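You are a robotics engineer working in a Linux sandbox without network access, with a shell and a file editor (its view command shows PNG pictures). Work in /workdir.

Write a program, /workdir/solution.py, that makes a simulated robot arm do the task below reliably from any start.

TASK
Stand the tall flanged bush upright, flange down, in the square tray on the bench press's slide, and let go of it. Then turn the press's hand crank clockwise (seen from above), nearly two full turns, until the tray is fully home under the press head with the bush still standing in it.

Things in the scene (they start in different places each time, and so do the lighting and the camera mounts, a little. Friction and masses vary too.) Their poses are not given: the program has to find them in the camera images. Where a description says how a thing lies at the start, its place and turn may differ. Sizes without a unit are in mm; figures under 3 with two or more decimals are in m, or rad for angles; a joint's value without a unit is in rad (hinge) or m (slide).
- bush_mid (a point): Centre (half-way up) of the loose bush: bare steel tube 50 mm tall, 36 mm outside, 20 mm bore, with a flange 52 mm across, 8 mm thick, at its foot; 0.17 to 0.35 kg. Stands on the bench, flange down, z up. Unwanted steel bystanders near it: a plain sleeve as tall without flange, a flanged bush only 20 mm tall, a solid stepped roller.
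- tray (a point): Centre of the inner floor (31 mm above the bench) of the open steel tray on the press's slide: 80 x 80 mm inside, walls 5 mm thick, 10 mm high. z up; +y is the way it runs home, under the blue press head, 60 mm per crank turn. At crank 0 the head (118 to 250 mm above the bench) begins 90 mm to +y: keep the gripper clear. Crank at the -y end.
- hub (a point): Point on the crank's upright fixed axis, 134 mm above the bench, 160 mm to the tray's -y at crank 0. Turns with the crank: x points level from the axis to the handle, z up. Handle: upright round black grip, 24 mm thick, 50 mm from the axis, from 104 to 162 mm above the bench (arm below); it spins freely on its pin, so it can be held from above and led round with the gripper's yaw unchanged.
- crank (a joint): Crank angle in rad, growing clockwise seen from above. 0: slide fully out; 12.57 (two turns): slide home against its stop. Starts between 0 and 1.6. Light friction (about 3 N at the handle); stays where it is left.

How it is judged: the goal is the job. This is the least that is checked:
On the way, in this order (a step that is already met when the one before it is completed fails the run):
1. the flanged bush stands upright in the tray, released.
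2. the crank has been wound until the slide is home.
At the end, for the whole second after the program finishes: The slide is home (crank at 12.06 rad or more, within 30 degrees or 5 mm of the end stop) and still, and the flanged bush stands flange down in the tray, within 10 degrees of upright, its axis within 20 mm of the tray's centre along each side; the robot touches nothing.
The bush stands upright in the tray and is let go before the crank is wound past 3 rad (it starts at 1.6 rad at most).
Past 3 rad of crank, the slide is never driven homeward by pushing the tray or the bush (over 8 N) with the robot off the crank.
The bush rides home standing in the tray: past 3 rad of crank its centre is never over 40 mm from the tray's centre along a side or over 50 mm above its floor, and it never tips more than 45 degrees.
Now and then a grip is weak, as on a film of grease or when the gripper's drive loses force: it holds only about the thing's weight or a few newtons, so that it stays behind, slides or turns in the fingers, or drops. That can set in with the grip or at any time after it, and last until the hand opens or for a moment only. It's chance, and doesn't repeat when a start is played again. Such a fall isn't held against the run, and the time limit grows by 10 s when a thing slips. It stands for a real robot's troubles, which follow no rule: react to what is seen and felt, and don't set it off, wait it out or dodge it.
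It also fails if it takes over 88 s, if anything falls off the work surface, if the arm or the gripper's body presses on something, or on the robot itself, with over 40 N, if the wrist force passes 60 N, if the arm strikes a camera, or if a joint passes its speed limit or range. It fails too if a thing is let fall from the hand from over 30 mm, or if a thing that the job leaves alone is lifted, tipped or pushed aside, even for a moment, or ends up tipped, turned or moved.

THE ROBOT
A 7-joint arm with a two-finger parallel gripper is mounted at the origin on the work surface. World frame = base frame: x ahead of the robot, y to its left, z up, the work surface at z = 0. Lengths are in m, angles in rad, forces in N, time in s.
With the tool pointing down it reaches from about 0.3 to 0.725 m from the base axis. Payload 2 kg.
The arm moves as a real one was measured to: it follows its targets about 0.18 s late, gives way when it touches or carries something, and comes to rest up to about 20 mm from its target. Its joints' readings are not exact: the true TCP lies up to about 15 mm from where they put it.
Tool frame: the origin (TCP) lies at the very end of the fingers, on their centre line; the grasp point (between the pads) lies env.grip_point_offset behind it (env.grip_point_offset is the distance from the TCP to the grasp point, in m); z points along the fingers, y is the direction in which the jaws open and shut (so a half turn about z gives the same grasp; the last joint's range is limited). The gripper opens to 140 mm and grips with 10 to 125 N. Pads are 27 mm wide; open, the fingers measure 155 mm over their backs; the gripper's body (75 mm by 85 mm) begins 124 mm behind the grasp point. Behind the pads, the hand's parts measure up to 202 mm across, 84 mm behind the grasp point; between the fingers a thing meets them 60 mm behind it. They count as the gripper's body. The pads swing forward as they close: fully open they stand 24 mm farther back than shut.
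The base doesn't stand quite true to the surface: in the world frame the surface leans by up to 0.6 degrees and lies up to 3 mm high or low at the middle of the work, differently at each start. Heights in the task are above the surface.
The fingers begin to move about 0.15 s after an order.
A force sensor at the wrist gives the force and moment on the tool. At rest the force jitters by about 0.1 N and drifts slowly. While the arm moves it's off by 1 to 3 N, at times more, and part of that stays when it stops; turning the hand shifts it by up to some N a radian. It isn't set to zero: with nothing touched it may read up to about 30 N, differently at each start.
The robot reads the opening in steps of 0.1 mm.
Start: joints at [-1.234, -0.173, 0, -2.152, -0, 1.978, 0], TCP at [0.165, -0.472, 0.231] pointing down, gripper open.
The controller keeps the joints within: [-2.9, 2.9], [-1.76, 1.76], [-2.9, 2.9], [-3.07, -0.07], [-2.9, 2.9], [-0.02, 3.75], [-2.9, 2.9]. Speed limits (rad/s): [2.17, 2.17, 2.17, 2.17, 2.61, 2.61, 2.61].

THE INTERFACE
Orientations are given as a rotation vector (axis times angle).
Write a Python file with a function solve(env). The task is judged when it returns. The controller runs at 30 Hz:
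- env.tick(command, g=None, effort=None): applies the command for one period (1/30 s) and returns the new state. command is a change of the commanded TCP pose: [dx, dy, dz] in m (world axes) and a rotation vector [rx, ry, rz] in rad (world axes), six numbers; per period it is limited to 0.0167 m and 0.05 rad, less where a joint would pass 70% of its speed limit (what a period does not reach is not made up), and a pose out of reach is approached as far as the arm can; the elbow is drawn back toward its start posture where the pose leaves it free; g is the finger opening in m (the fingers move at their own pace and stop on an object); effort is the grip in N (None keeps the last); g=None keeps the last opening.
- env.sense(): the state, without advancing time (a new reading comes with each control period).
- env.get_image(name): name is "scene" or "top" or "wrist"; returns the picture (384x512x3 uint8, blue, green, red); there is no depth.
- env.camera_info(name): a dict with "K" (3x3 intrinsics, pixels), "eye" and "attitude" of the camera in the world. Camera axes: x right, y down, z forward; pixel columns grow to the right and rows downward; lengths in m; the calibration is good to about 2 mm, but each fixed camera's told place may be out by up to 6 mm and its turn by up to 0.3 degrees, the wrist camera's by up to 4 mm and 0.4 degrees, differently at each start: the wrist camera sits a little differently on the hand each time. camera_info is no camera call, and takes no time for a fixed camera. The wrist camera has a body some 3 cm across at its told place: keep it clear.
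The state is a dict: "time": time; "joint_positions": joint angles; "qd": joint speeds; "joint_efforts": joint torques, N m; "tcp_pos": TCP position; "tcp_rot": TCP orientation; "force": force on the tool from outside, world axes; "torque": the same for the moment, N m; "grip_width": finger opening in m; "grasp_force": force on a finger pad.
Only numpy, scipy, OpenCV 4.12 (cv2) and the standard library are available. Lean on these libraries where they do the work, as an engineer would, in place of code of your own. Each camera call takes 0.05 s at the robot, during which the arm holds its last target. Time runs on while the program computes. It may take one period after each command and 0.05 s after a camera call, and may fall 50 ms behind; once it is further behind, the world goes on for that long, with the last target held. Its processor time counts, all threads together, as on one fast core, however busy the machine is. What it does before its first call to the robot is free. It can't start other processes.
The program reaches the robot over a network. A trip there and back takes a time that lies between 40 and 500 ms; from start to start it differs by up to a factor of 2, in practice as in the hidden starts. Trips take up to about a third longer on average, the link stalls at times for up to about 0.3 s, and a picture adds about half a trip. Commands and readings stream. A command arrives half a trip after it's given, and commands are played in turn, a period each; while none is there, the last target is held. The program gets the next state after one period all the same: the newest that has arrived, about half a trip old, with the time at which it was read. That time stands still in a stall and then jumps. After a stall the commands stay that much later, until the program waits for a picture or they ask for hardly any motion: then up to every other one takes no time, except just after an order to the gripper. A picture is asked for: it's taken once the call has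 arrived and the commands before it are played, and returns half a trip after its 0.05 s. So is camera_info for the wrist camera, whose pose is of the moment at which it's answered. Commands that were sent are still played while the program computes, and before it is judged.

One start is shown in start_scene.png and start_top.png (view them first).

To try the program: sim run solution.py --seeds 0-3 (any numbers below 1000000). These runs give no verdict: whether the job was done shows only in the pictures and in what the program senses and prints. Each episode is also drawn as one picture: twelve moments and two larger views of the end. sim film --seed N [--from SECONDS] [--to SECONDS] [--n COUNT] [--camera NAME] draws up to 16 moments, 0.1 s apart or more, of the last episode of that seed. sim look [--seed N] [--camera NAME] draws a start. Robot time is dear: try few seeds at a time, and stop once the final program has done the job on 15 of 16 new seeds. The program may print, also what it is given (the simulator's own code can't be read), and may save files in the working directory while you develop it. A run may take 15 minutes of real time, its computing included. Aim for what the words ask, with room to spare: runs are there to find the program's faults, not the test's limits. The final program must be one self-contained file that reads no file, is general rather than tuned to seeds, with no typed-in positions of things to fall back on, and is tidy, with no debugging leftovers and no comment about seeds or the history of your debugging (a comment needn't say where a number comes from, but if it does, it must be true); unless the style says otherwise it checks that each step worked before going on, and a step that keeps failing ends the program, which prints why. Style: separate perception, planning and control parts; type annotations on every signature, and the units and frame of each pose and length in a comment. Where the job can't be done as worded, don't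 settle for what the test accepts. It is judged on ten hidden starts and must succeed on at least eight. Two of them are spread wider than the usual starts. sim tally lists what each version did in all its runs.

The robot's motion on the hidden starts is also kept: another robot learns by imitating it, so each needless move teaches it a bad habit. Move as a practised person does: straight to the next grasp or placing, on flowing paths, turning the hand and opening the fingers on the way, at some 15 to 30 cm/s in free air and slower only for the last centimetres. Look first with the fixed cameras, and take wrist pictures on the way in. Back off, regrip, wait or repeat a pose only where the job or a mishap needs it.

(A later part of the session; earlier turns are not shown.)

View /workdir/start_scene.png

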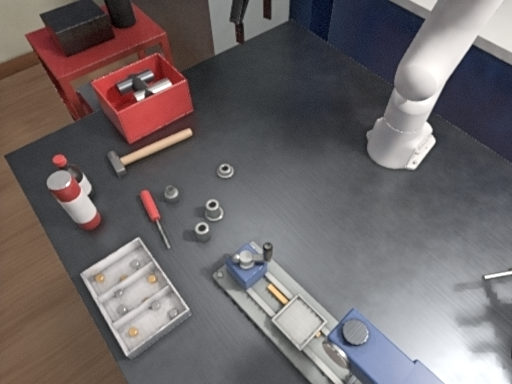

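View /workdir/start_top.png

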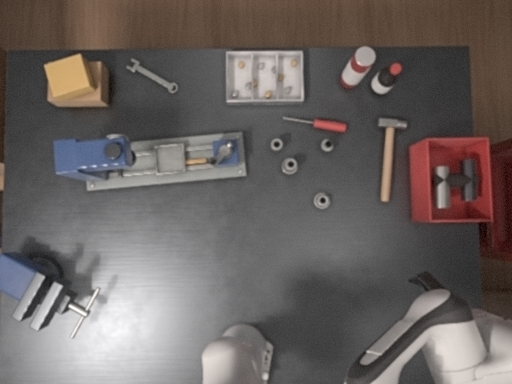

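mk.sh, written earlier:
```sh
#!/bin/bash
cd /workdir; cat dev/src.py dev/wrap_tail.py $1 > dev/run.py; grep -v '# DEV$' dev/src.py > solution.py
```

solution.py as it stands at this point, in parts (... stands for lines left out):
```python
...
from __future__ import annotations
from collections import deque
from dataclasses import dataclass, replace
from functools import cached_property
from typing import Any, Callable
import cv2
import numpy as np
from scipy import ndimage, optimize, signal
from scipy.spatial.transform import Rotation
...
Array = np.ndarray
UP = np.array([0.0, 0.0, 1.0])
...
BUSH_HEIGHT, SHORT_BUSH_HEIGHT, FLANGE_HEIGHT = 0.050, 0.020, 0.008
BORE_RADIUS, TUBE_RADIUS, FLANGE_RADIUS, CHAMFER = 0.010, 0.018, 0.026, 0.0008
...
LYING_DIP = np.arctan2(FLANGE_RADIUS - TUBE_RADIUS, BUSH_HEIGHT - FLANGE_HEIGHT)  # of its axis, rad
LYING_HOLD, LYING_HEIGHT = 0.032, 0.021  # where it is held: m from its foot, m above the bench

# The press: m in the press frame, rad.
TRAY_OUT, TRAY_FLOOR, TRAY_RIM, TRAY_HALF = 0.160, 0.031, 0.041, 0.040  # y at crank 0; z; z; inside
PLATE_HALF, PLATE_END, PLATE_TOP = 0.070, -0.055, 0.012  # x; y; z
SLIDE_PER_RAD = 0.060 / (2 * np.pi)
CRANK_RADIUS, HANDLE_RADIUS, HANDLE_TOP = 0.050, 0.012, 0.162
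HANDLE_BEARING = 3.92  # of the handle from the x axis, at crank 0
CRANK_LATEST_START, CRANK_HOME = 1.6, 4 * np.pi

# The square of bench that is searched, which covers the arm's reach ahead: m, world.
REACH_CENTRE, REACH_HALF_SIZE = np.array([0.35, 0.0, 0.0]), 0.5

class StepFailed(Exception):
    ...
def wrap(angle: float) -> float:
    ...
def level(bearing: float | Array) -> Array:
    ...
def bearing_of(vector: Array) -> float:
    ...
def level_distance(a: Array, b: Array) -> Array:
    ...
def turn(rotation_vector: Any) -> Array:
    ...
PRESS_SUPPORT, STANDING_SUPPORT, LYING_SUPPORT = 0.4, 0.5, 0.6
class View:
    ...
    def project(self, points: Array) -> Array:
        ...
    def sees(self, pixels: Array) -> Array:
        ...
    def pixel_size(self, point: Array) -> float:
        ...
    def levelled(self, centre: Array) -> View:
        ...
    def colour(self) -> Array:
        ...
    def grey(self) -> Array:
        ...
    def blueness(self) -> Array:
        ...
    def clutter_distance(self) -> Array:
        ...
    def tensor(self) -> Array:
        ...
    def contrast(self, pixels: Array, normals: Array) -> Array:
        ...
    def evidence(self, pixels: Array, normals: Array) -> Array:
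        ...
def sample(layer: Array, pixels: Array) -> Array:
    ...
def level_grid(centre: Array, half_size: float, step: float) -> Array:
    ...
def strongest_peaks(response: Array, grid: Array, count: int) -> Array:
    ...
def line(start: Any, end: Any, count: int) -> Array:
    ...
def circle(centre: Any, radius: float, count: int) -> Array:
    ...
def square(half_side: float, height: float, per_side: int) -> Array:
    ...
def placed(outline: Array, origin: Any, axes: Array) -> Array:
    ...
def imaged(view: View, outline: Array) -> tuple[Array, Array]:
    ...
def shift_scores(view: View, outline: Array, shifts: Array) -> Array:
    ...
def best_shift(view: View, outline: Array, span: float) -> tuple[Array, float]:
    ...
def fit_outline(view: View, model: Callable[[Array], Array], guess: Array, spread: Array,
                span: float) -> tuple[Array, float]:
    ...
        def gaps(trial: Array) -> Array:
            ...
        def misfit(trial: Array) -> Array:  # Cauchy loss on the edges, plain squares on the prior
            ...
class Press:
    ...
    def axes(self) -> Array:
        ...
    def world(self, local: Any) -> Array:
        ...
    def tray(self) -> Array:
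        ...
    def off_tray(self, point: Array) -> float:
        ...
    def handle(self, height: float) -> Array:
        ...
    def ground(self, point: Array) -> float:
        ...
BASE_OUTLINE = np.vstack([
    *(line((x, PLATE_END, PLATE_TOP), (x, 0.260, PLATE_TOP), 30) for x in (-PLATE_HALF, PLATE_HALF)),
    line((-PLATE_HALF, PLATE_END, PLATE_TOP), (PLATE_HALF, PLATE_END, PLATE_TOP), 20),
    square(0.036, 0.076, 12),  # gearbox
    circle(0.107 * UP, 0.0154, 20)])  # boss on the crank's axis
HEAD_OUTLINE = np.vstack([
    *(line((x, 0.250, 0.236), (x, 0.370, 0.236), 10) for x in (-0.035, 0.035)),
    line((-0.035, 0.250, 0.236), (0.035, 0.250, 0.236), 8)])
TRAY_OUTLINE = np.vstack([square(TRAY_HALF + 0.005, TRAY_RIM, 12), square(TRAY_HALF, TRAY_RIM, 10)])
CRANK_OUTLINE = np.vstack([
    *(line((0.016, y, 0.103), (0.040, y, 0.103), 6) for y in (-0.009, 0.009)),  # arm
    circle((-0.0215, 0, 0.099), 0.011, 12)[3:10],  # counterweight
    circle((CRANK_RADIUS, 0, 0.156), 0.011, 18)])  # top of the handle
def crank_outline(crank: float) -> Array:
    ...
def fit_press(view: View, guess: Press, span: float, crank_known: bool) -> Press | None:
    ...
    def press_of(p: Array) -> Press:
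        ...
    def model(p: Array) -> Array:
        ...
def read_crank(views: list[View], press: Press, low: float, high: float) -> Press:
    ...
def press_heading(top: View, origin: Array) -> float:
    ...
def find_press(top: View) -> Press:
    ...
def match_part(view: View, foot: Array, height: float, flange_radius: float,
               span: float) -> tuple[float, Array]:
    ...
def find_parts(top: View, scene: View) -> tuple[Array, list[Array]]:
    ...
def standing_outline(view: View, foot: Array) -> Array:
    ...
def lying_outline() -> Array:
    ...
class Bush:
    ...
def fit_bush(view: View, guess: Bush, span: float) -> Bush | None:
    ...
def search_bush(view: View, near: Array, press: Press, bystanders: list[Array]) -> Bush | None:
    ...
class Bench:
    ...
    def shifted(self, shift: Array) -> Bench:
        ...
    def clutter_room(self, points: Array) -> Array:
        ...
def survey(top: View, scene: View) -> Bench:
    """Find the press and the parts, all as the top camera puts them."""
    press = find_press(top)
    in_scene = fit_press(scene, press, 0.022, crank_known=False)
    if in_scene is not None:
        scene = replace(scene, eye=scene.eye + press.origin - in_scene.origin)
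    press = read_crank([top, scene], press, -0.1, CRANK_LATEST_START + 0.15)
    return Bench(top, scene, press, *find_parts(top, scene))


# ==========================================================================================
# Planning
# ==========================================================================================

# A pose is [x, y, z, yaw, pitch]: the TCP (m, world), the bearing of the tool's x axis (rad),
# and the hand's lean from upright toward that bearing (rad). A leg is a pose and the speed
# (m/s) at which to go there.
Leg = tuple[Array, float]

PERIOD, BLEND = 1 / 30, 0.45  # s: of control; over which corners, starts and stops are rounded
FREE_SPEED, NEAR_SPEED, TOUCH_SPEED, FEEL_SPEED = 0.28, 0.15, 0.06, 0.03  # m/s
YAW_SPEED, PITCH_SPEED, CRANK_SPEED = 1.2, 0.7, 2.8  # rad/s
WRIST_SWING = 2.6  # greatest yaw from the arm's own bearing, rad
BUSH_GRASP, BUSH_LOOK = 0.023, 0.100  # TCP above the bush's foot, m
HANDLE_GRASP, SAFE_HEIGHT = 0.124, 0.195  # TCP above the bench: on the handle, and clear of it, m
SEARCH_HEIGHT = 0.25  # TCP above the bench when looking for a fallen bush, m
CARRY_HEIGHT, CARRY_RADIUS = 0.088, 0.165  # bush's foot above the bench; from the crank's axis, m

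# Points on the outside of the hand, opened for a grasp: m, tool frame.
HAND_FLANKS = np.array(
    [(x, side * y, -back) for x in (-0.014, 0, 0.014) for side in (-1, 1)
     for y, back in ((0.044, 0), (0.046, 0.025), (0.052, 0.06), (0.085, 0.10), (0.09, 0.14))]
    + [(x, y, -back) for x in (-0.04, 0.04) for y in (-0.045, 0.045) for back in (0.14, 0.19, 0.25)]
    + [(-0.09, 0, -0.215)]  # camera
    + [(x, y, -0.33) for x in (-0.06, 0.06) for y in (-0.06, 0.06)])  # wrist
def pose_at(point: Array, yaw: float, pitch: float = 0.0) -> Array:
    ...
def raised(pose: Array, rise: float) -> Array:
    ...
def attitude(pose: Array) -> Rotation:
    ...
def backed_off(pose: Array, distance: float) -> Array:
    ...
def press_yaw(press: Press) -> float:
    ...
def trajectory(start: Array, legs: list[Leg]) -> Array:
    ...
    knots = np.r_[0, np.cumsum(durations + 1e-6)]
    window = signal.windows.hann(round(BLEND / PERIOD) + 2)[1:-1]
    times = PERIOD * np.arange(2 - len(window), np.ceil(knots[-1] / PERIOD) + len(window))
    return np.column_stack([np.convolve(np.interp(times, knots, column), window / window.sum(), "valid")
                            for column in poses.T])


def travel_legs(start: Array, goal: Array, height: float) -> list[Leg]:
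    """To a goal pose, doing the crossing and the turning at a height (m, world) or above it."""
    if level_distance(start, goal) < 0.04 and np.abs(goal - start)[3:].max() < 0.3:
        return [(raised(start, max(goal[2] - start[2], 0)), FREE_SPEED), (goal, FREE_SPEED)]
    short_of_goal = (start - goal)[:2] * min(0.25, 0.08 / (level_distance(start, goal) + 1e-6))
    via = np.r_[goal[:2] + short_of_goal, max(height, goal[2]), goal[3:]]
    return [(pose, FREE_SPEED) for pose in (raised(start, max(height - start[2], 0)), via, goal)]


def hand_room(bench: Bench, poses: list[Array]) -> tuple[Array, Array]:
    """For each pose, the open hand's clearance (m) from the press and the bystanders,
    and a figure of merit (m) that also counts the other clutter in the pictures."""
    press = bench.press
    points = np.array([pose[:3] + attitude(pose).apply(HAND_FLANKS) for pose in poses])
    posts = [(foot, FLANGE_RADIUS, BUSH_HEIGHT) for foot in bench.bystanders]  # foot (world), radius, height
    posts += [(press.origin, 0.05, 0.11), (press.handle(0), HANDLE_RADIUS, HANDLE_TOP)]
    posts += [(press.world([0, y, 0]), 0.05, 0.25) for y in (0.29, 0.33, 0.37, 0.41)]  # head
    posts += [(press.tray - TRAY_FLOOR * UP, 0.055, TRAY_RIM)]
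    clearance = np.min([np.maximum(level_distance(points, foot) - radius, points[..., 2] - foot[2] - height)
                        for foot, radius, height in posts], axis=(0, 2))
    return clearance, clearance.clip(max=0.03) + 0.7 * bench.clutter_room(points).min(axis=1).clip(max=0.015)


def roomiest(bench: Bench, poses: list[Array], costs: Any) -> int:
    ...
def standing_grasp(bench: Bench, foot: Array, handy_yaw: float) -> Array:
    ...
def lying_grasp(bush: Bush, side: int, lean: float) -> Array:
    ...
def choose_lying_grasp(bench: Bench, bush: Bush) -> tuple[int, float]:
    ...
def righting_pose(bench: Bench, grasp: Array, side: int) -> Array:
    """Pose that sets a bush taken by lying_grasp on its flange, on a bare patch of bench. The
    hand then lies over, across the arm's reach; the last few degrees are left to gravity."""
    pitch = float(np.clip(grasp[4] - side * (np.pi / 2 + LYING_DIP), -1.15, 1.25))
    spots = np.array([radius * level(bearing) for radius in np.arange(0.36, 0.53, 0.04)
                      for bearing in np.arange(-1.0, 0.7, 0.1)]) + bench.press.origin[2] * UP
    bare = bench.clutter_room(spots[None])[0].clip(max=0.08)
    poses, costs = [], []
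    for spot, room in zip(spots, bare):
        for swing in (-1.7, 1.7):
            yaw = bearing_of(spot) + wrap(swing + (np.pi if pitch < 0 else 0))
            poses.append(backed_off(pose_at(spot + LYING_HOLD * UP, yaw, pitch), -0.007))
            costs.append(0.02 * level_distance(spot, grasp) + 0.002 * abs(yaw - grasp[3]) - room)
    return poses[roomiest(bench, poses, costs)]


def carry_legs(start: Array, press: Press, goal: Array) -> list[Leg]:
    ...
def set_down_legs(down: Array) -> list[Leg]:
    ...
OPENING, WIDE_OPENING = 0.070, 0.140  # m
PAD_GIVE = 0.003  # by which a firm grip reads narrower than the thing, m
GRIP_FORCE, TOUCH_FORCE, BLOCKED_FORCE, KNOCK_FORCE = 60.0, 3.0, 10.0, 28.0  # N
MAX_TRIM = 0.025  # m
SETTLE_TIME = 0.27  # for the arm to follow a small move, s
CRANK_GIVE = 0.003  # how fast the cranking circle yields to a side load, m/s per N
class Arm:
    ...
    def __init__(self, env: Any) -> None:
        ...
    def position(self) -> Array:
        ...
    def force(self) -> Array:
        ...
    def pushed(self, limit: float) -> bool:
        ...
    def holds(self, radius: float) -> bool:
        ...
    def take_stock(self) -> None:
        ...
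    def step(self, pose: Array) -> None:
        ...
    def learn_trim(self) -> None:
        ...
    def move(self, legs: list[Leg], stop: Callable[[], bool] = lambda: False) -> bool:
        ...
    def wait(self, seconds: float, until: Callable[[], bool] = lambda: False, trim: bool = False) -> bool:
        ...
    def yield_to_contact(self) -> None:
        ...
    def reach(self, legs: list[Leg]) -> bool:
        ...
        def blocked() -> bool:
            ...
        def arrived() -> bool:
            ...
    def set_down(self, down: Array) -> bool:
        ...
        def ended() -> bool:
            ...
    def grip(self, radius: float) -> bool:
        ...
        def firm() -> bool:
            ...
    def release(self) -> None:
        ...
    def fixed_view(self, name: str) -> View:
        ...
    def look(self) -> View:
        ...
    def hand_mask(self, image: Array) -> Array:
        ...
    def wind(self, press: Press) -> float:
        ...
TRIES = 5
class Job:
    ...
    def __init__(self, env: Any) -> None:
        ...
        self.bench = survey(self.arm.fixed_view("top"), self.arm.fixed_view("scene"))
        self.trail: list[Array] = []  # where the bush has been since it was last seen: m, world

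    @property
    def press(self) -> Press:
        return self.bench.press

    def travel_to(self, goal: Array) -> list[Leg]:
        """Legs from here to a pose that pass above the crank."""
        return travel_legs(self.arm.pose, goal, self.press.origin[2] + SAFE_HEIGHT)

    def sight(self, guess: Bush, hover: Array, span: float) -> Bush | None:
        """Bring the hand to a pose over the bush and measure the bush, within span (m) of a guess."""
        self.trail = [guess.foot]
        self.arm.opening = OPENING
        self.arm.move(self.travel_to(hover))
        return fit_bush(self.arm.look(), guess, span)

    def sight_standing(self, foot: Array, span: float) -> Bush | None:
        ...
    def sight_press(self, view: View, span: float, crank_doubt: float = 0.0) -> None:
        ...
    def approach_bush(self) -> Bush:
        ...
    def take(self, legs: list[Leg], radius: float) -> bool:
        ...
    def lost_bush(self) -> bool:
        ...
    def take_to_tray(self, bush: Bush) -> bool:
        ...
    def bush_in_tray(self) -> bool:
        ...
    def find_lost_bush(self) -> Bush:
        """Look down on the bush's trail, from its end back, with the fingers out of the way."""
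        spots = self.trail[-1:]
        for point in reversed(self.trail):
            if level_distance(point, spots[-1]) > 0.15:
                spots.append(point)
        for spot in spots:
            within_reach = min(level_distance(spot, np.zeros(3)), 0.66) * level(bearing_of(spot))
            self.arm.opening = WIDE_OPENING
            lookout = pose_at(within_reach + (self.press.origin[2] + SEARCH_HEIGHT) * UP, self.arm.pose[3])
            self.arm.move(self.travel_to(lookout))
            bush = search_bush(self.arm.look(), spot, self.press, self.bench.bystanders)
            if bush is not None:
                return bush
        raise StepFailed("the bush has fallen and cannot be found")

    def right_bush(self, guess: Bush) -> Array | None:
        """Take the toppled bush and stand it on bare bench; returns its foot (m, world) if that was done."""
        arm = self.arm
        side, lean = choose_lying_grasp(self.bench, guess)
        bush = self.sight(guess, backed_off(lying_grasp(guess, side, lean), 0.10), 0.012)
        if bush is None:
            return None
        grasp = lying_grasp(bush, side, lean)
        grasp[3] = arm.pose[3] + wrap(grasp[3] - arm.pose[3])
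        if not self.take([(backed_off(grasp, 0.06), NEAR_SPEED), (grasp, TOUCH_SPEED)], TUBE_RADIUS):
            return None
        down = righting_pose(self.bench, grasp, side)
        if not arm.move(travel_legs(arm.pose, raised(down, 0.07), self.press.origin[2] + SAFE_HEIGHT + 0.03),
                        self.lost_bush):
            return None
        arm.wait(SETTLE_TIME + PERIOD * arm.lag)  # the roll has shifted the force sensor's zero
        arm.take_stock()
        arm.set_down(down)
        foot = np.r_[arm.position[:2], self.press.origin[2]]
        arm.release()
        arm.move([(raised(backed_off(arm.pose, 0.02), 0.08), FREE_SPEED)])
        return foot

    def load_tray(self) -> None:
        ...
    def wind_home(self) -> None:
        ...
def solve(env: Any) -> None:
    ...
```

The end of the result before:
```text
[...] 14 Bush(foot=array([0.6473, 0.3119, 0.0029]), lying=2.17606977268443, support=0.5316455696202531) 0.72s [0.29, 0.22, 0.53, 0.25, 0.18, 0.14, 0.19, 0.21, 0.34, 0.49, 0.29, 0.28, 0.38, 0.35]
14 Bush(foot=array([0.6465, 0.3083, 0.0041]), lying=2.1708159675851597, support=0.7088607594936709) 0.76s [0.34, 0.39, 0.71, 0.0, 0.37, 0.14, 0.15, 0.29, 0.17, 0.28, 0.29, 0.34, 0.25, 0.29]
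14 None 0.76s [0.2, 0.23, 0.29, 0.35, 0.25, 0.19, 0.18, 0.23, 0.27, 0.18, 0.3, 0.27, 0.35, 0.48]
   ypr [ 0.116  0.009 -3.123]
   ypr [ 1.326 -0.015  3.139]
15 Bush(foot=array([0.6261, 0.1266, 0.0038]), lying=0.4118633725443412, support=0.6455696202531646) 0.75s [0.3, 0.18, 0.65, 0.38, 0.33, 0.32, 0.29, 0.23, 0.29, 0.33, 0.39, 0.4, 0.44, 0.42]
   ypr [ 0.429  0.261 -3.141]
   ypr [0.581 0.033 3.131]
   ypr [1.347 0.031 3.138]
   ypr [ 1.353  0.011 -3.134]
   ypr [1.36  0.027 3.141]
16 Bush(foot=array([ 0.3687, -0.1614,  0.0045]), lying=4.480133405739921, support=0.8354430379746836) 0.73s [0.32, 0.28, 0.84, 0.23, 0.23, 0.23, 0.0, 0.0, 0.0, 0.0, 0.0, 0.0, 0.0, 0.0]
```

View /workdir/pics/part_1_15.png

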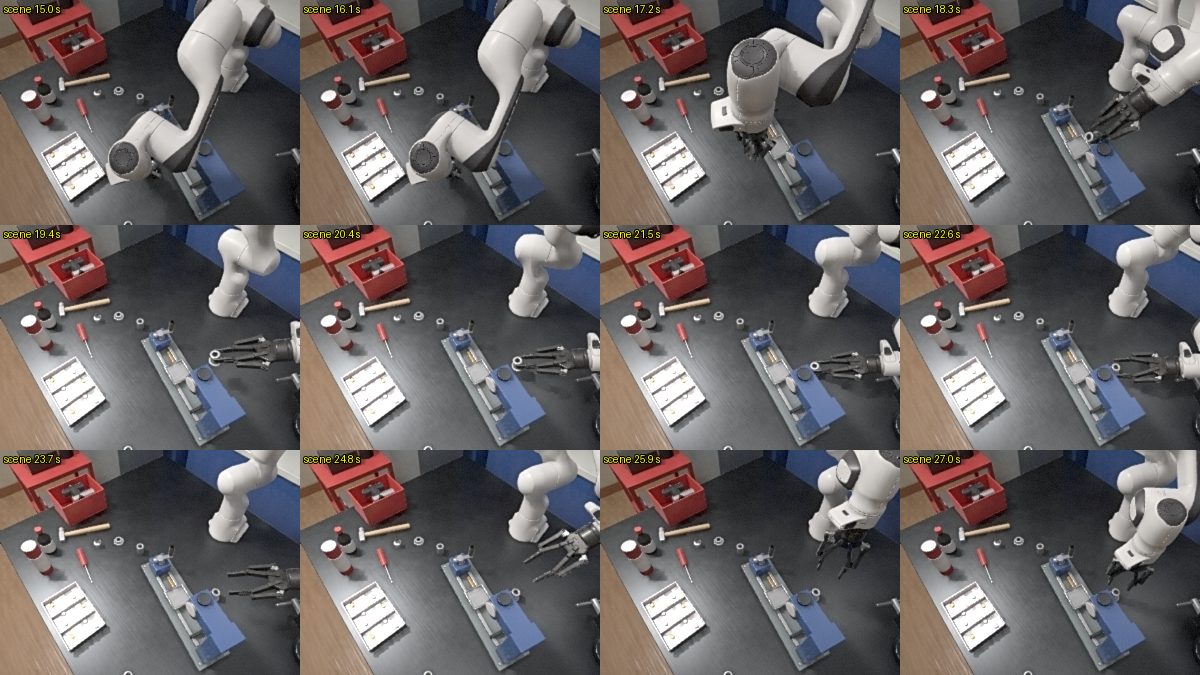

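```bash
cd /workdir; python3 - <<'E'
s=open('dev/src.py').read()
def rep(a,b,n=1):
    global s
    assert s.count(a)==n,(s.count(a),a); s=s.replace(a,b)
rep('''def travel_legs(start: Array, goal: Array, height: float) -> list[Leg]:
    """To a goal pose, doing the crossing and the turning at a height (m, world) or above it."""
''','''def head_posts(press: Press) -> Array:
    """Bench points (m, world) under a row of posts that together cover the press's head."""
    return press.world([(0, y, 0) for y in (0.29, 0.33, 0.37, 0.41)])


def travel_legs(start: Array, goal: Array, press: Press) -> list[Leg]:
    """To a goal pose, crossing and turning above the crank, or above the head if that is near."""
''')
rep('''    short_of_goal = (start''','''    past_head = level_distance(np.linspace(start, goal, 20)[:, None], head_posts(press)).min() < 0.2
    height = press.origin[2] + (HEAD_TOP + 0.05 if past_head else SAFE_HEIGHT)
    short_of_goal = (start''')
rep("    posts += [(press.world([0, y, 0]), 0.05, 0.25) for y in (0.29, 0.33, 0.37, 0.41)]  # head\n","    posts += [(foot, 0.05, HEAD_TOP) for foot in head_posts(press)]\n")
rep("CRANK_RADIUS, HANDLE_RADIUS, HANDLE_TOP = 0.050, 0.012, 0.162","CRANK_RADIUS, HANDLE_RADIUS, HANDLE_TOP, HEAD_TOP = 0.050, 0.012, 0.162, 0.250")
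rep("+ [(x, y, -0.33) for x in (-0.06, 0.06) for y in (-0.06, 0.06)])  # wrist","+ [(x, y, -back) for x in (-0.06, 0.06) for y in (-0.06, 0.06) for back in (0.33, 0.43)])  # wrist")
rep('''    spots = np.array([radius * level(bearing) for radius in np.arange(0.36, 0.53, 0.04)
                      for bearing in np.arange(-1.0, 0.7, 0.1)]) + bench.press.origin[2] * UP
''','''    hub = bench.press.origin
    spots = np.array([radius * level(bearing_of(hub) - away) + hub[2] * UP
                      for radius in np.arange(0.36, 0.53, 0.04) for away in np.arange(0, 1.1, 0.1)])
''')
rep('''    def travel_to(self, goal: Array) -> list[Leg]:
        """Legs from here to a pose that pass above the crank."""
        return travel_legs(self.arm.pose, goal, self.press.origin[2] + SAFE_HEIGHT)

''','')
rep("self.travel_to(hover)","travel_legs(self.arm.pose, hover, self.press)")
rep("self.travel_to(lookout)","travel_legs(self.arm.pose, lookout, self.press)")
rep('''raised(down, 0.07), self.press.origin[2] + SAFE_HEIGHT + 0.03),
                        self.lost_bush):''','''raised(down, 0.07), self.press), self.lost_bush):''')
rep('''    log("shortlist"''','''XX''',0)
open('dev/src.py','w').write(s)
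E
f(){ (cat dev/fault.py; echo "$1") > /tmp/f.py; dev/mk.sh /tmp/f.py; cp dev/run.py dev/run_$2.py; sim run dev/run_$2.py --seeds $2 > /tmp/out_$2.txt; }
f "DROPS=[0.095]; CRANKDROP=[]" 14; f "DROPS=[0.06]; CRANKDROP=[]" 0; cat /tmp/out_14.txt /tmp/out_0.txt | grep -v " press P" | awk '!/ bush \[/ || $NF>0.48' | cut -c1-190
```

```text
seed 14: ran (54.18 s, 1.12 s of it while the program computed)
  peaks (forces smoothed over 0.04 s; joint_speed as a share of its limit): {'wrist_N': 10.45, 'joint_speed': 0.46}
  printed:
    0.09 miss [-0.0051 -0.0018  0.    ]
    0.63 ranks [ 1.5182  0.3554 -0.1516]
    0.63 room [ 0.495  -0.063   0.023   0.7234  0.    ] 0.0508 0.0405
    3.91 look [-0.0044  0.0031 -0.0035] [-0.0044  0.0031 -0.0035] 0.0741 1
    3.91 miss [-0.0178 -0.0141 -0.0123]
    3.91 bush [ 0.506  -0.0727  0.0038 -0.    ] [ 0.011  -0.0097  0.0038] 0.7447
    5.08 reach True [-0.0019 -0.0005 -0.0063] [-0.007   0.0022 -0.0033] [ 0.5428 -0.8462 -2.2876]
    5.61 grip 0.0338 59.2566 [-1.2164  0.7259  1.2138] [ 0.0024  0.0023 -0.0024]
    The bush stayed behind; taking it again.
    6.58 room [ 0.506  -0.0727  0.0268  1.4073  0.    ] 0.0739 0.0405
    8.71 look [-0.0051  0.0033 -0.0038] [-0.0051  0.0006 -0.0062] 0.0114 1
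    8.71 miss [-0.0022 -0.0259  0.0136]
    8.71 bush [ 0.4976 -0.0635  0.006   0.    ] [-0.0084  0.0092  0.0022] 0.7158
    9.91 reach True [ 0.0007 -0.0005 -0.0061] [-0.0029  0.0004 -0.0059] [-0.7287  0.1664 -1.9317]
    10.44 grip 0.0325 59.7343 [-0.3458  0.1956 -0.5615] [ 0.0003  0.0009 -0.0048]
    12.71 INJECT 0.095 [0.39   0.2199 0.1195 1.7386 0.    ]
    The bush is not where it should be; looking for it.
    15.39 look [ 0.0004 -0.0033  0.0011] [ 0.0006 -0.0031 -0.0018] 0.0377 2
    15.39 miss [ 0.0242 -0.0228  0.01  ]
    15.39 bush [0.2978 0.2286 0.0047 3.9495] [ 0.0016 -0.0002  0.0009] 0.6835
    15.39 bush [0.4181 0.2431 0.0149 1.7934] [-0.0002  0.0016 -0.0009] 0.481
    15.39 room [ 0.299   0.2299  0.0189  0.8079 -0.25  ] 0.08 0.0405
    18.99 look [-0.0047 -0.0048 -0.0006] [-0.0028 -0.0064 -0.0011] 0.0046 2
    18.99 miss [ 0.0169 -0.0187 -0.0104]
    18.99 bush [0.2953 0.2329 0.0031 3.9573] [-0.0025  0.0043 -0.0016] 0.7975
    21.02 reach True [-0.0008 -0.0022 -0.0067] [-0.0034 -0.0065 -0.0009] [ 0.4518  0.2914 -0.751 ]
    21.69 grip 0.0329 61.1784 [-0.1872 -0.3526 -0.142 ] [ 0.0006 -0.0026 -0.0009]
    21.69 room [ 0.3457 -0.1036  0.0336 -2.0095  1.25  ] 0.035 0.0405
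    27.07 miss [ 0.0235 -0.0321 -0.0085]
    29.12 down [ 0.0017 -0.0002 -0.0027] -0.0362 [-1.0984 -0.315   3.0441]
    30.43 room [ 0.3474 -0.1038  0.0268  0.4597  0.    ] 0.0369 0.0405
    34.93 look [-0.014  -0.0022 -0.0028] [-0.007  -0.0022 -0.0023] 0.0128 2
    34.93 miss [ 0.0036 -0.0276 -0.0071]
    34.93 bush [ 0.3541 -0.1088  0.0015 -0.    ] [ 0.0066 -0.005  -0.0023] 0.8125
    36.25 reach True [ 0.0042 -0.001  -0.0031] [-0.0042 -0.0005 -0.002 ] [-0.5267 -0.1128 -0.7114]
    36.80 grip 0.0335 58.8004 [-0.0385 -0.0589  1.6113] [ 0.004  -0.     -0.0022]
    40.04 look [-0.0018  0.002  -0.0091] [-0.0018  0.002  -0.0101] 0.0583 1
    40.04 miss [-0.0105 -0.0077  0.0137]
    41.54 down [-0.0014 -0.0015 -0.0024] -0.0221 [-0.0197  0.0903  2.1994]
    43.72 look [ 0.0086 -0.0006  0.0029] [ 0.008  -0.0008 -0.0018] 0.0079 0
    43.72 miss [0.0067 0.0021 0.0113]
    43.72 bush [0.4625 0.2702 0.0312 0.    ] [ 0.0005  0.0003 -0.0028] 0.79
    45.48 reach True [ 0.0018 -0.0094 -0.0027] [-0.0027  0.0001 -0.0007] [0.0173 0.1345 0.7595]
    46.16 grip 0.0203 61.5787 [3.327  0.718  0.1422] [-0.0007 -0.0014 -0.0008]
    50.92 wound 12.5686 12.5965 0.0236 4.0179 8.1979 0.0203
    52.73 look [ 0.0044 -0.0005 -0.0002] [ 0.005  -0.0016 -0.0015] 0.0027 4
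    52.73 miss [ 0.0065  0.0081 -0.0088]
    Done: the bush was seen standing in the tray, and the crank is at 12.55 rad.
    rec 17
seed 14 drawn, picture: /workdir/pics/film_35_14.png
1 run
seed 0: ran (12.76 s, 0.99 s of it while the program computed)
  peaks (forces smoothed over 0.04 s; joint_speed as a share of its limit): {'wrist_N': 7.37, 'joint_speed': 0.47}
  printed:
    0.06 miss [-0.0052 -0.0018 -0.    ]
    0.48 ranks [1.747  0.2942 0.2711 0.2432]
    0.48 room [ 0.555  -0.033   0.023   1.2906  0.    ] 0.053 0.0404
    4.13 look [-0.0048  0.0025 -0.0042] [-0.0049  0.0025 -0.0042] 0.0757 0
    4.13 miss [-0.0159 -0.0161 -0.0113]
    4.13 bush [ 0.5609 -0.0391  0.0048  0.    ] [ 0.0059 -0.0061  0.0048] 0.625
    5.17 reach True [ 0.0001 -0.0011 -0.0069] [-0.0059  0.0018 -0.004 ] [-0.7035  0.6903 -1.9252]
    5.59 grip 0.0339 60.0493 [ 0.029   0.9723 -0.0753] [ 0.0006  0.0006 -0.0011]
    8.20 INJECT 0.06 [0.5461 0.2523 0.1171 1.3264 0.    ]
    The bush is not where it should be; looking for it.
    10.56 look [ 0.0017 -0.0021 -0.0013] [ 0.0045 -0.0021 -0.0043] 0.0465 1
    10.56 miss [ 0.0181 -0.0201 -0.0055]
    10.56 bush [0.5698 0.195  0.0169 4.4848] [-0.0007 -0.001  -0.    ] 0.7089
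    10.56 room [ 0.5706  0.1983  0.0317  1.3432 -0.5   ] -0.0028 -0.0028
    Stopped: there is no room for the hand round the bush.
    rec 18
seed 0 drawn, picture: /workdir/pics/film_36_0.png
1 run
```

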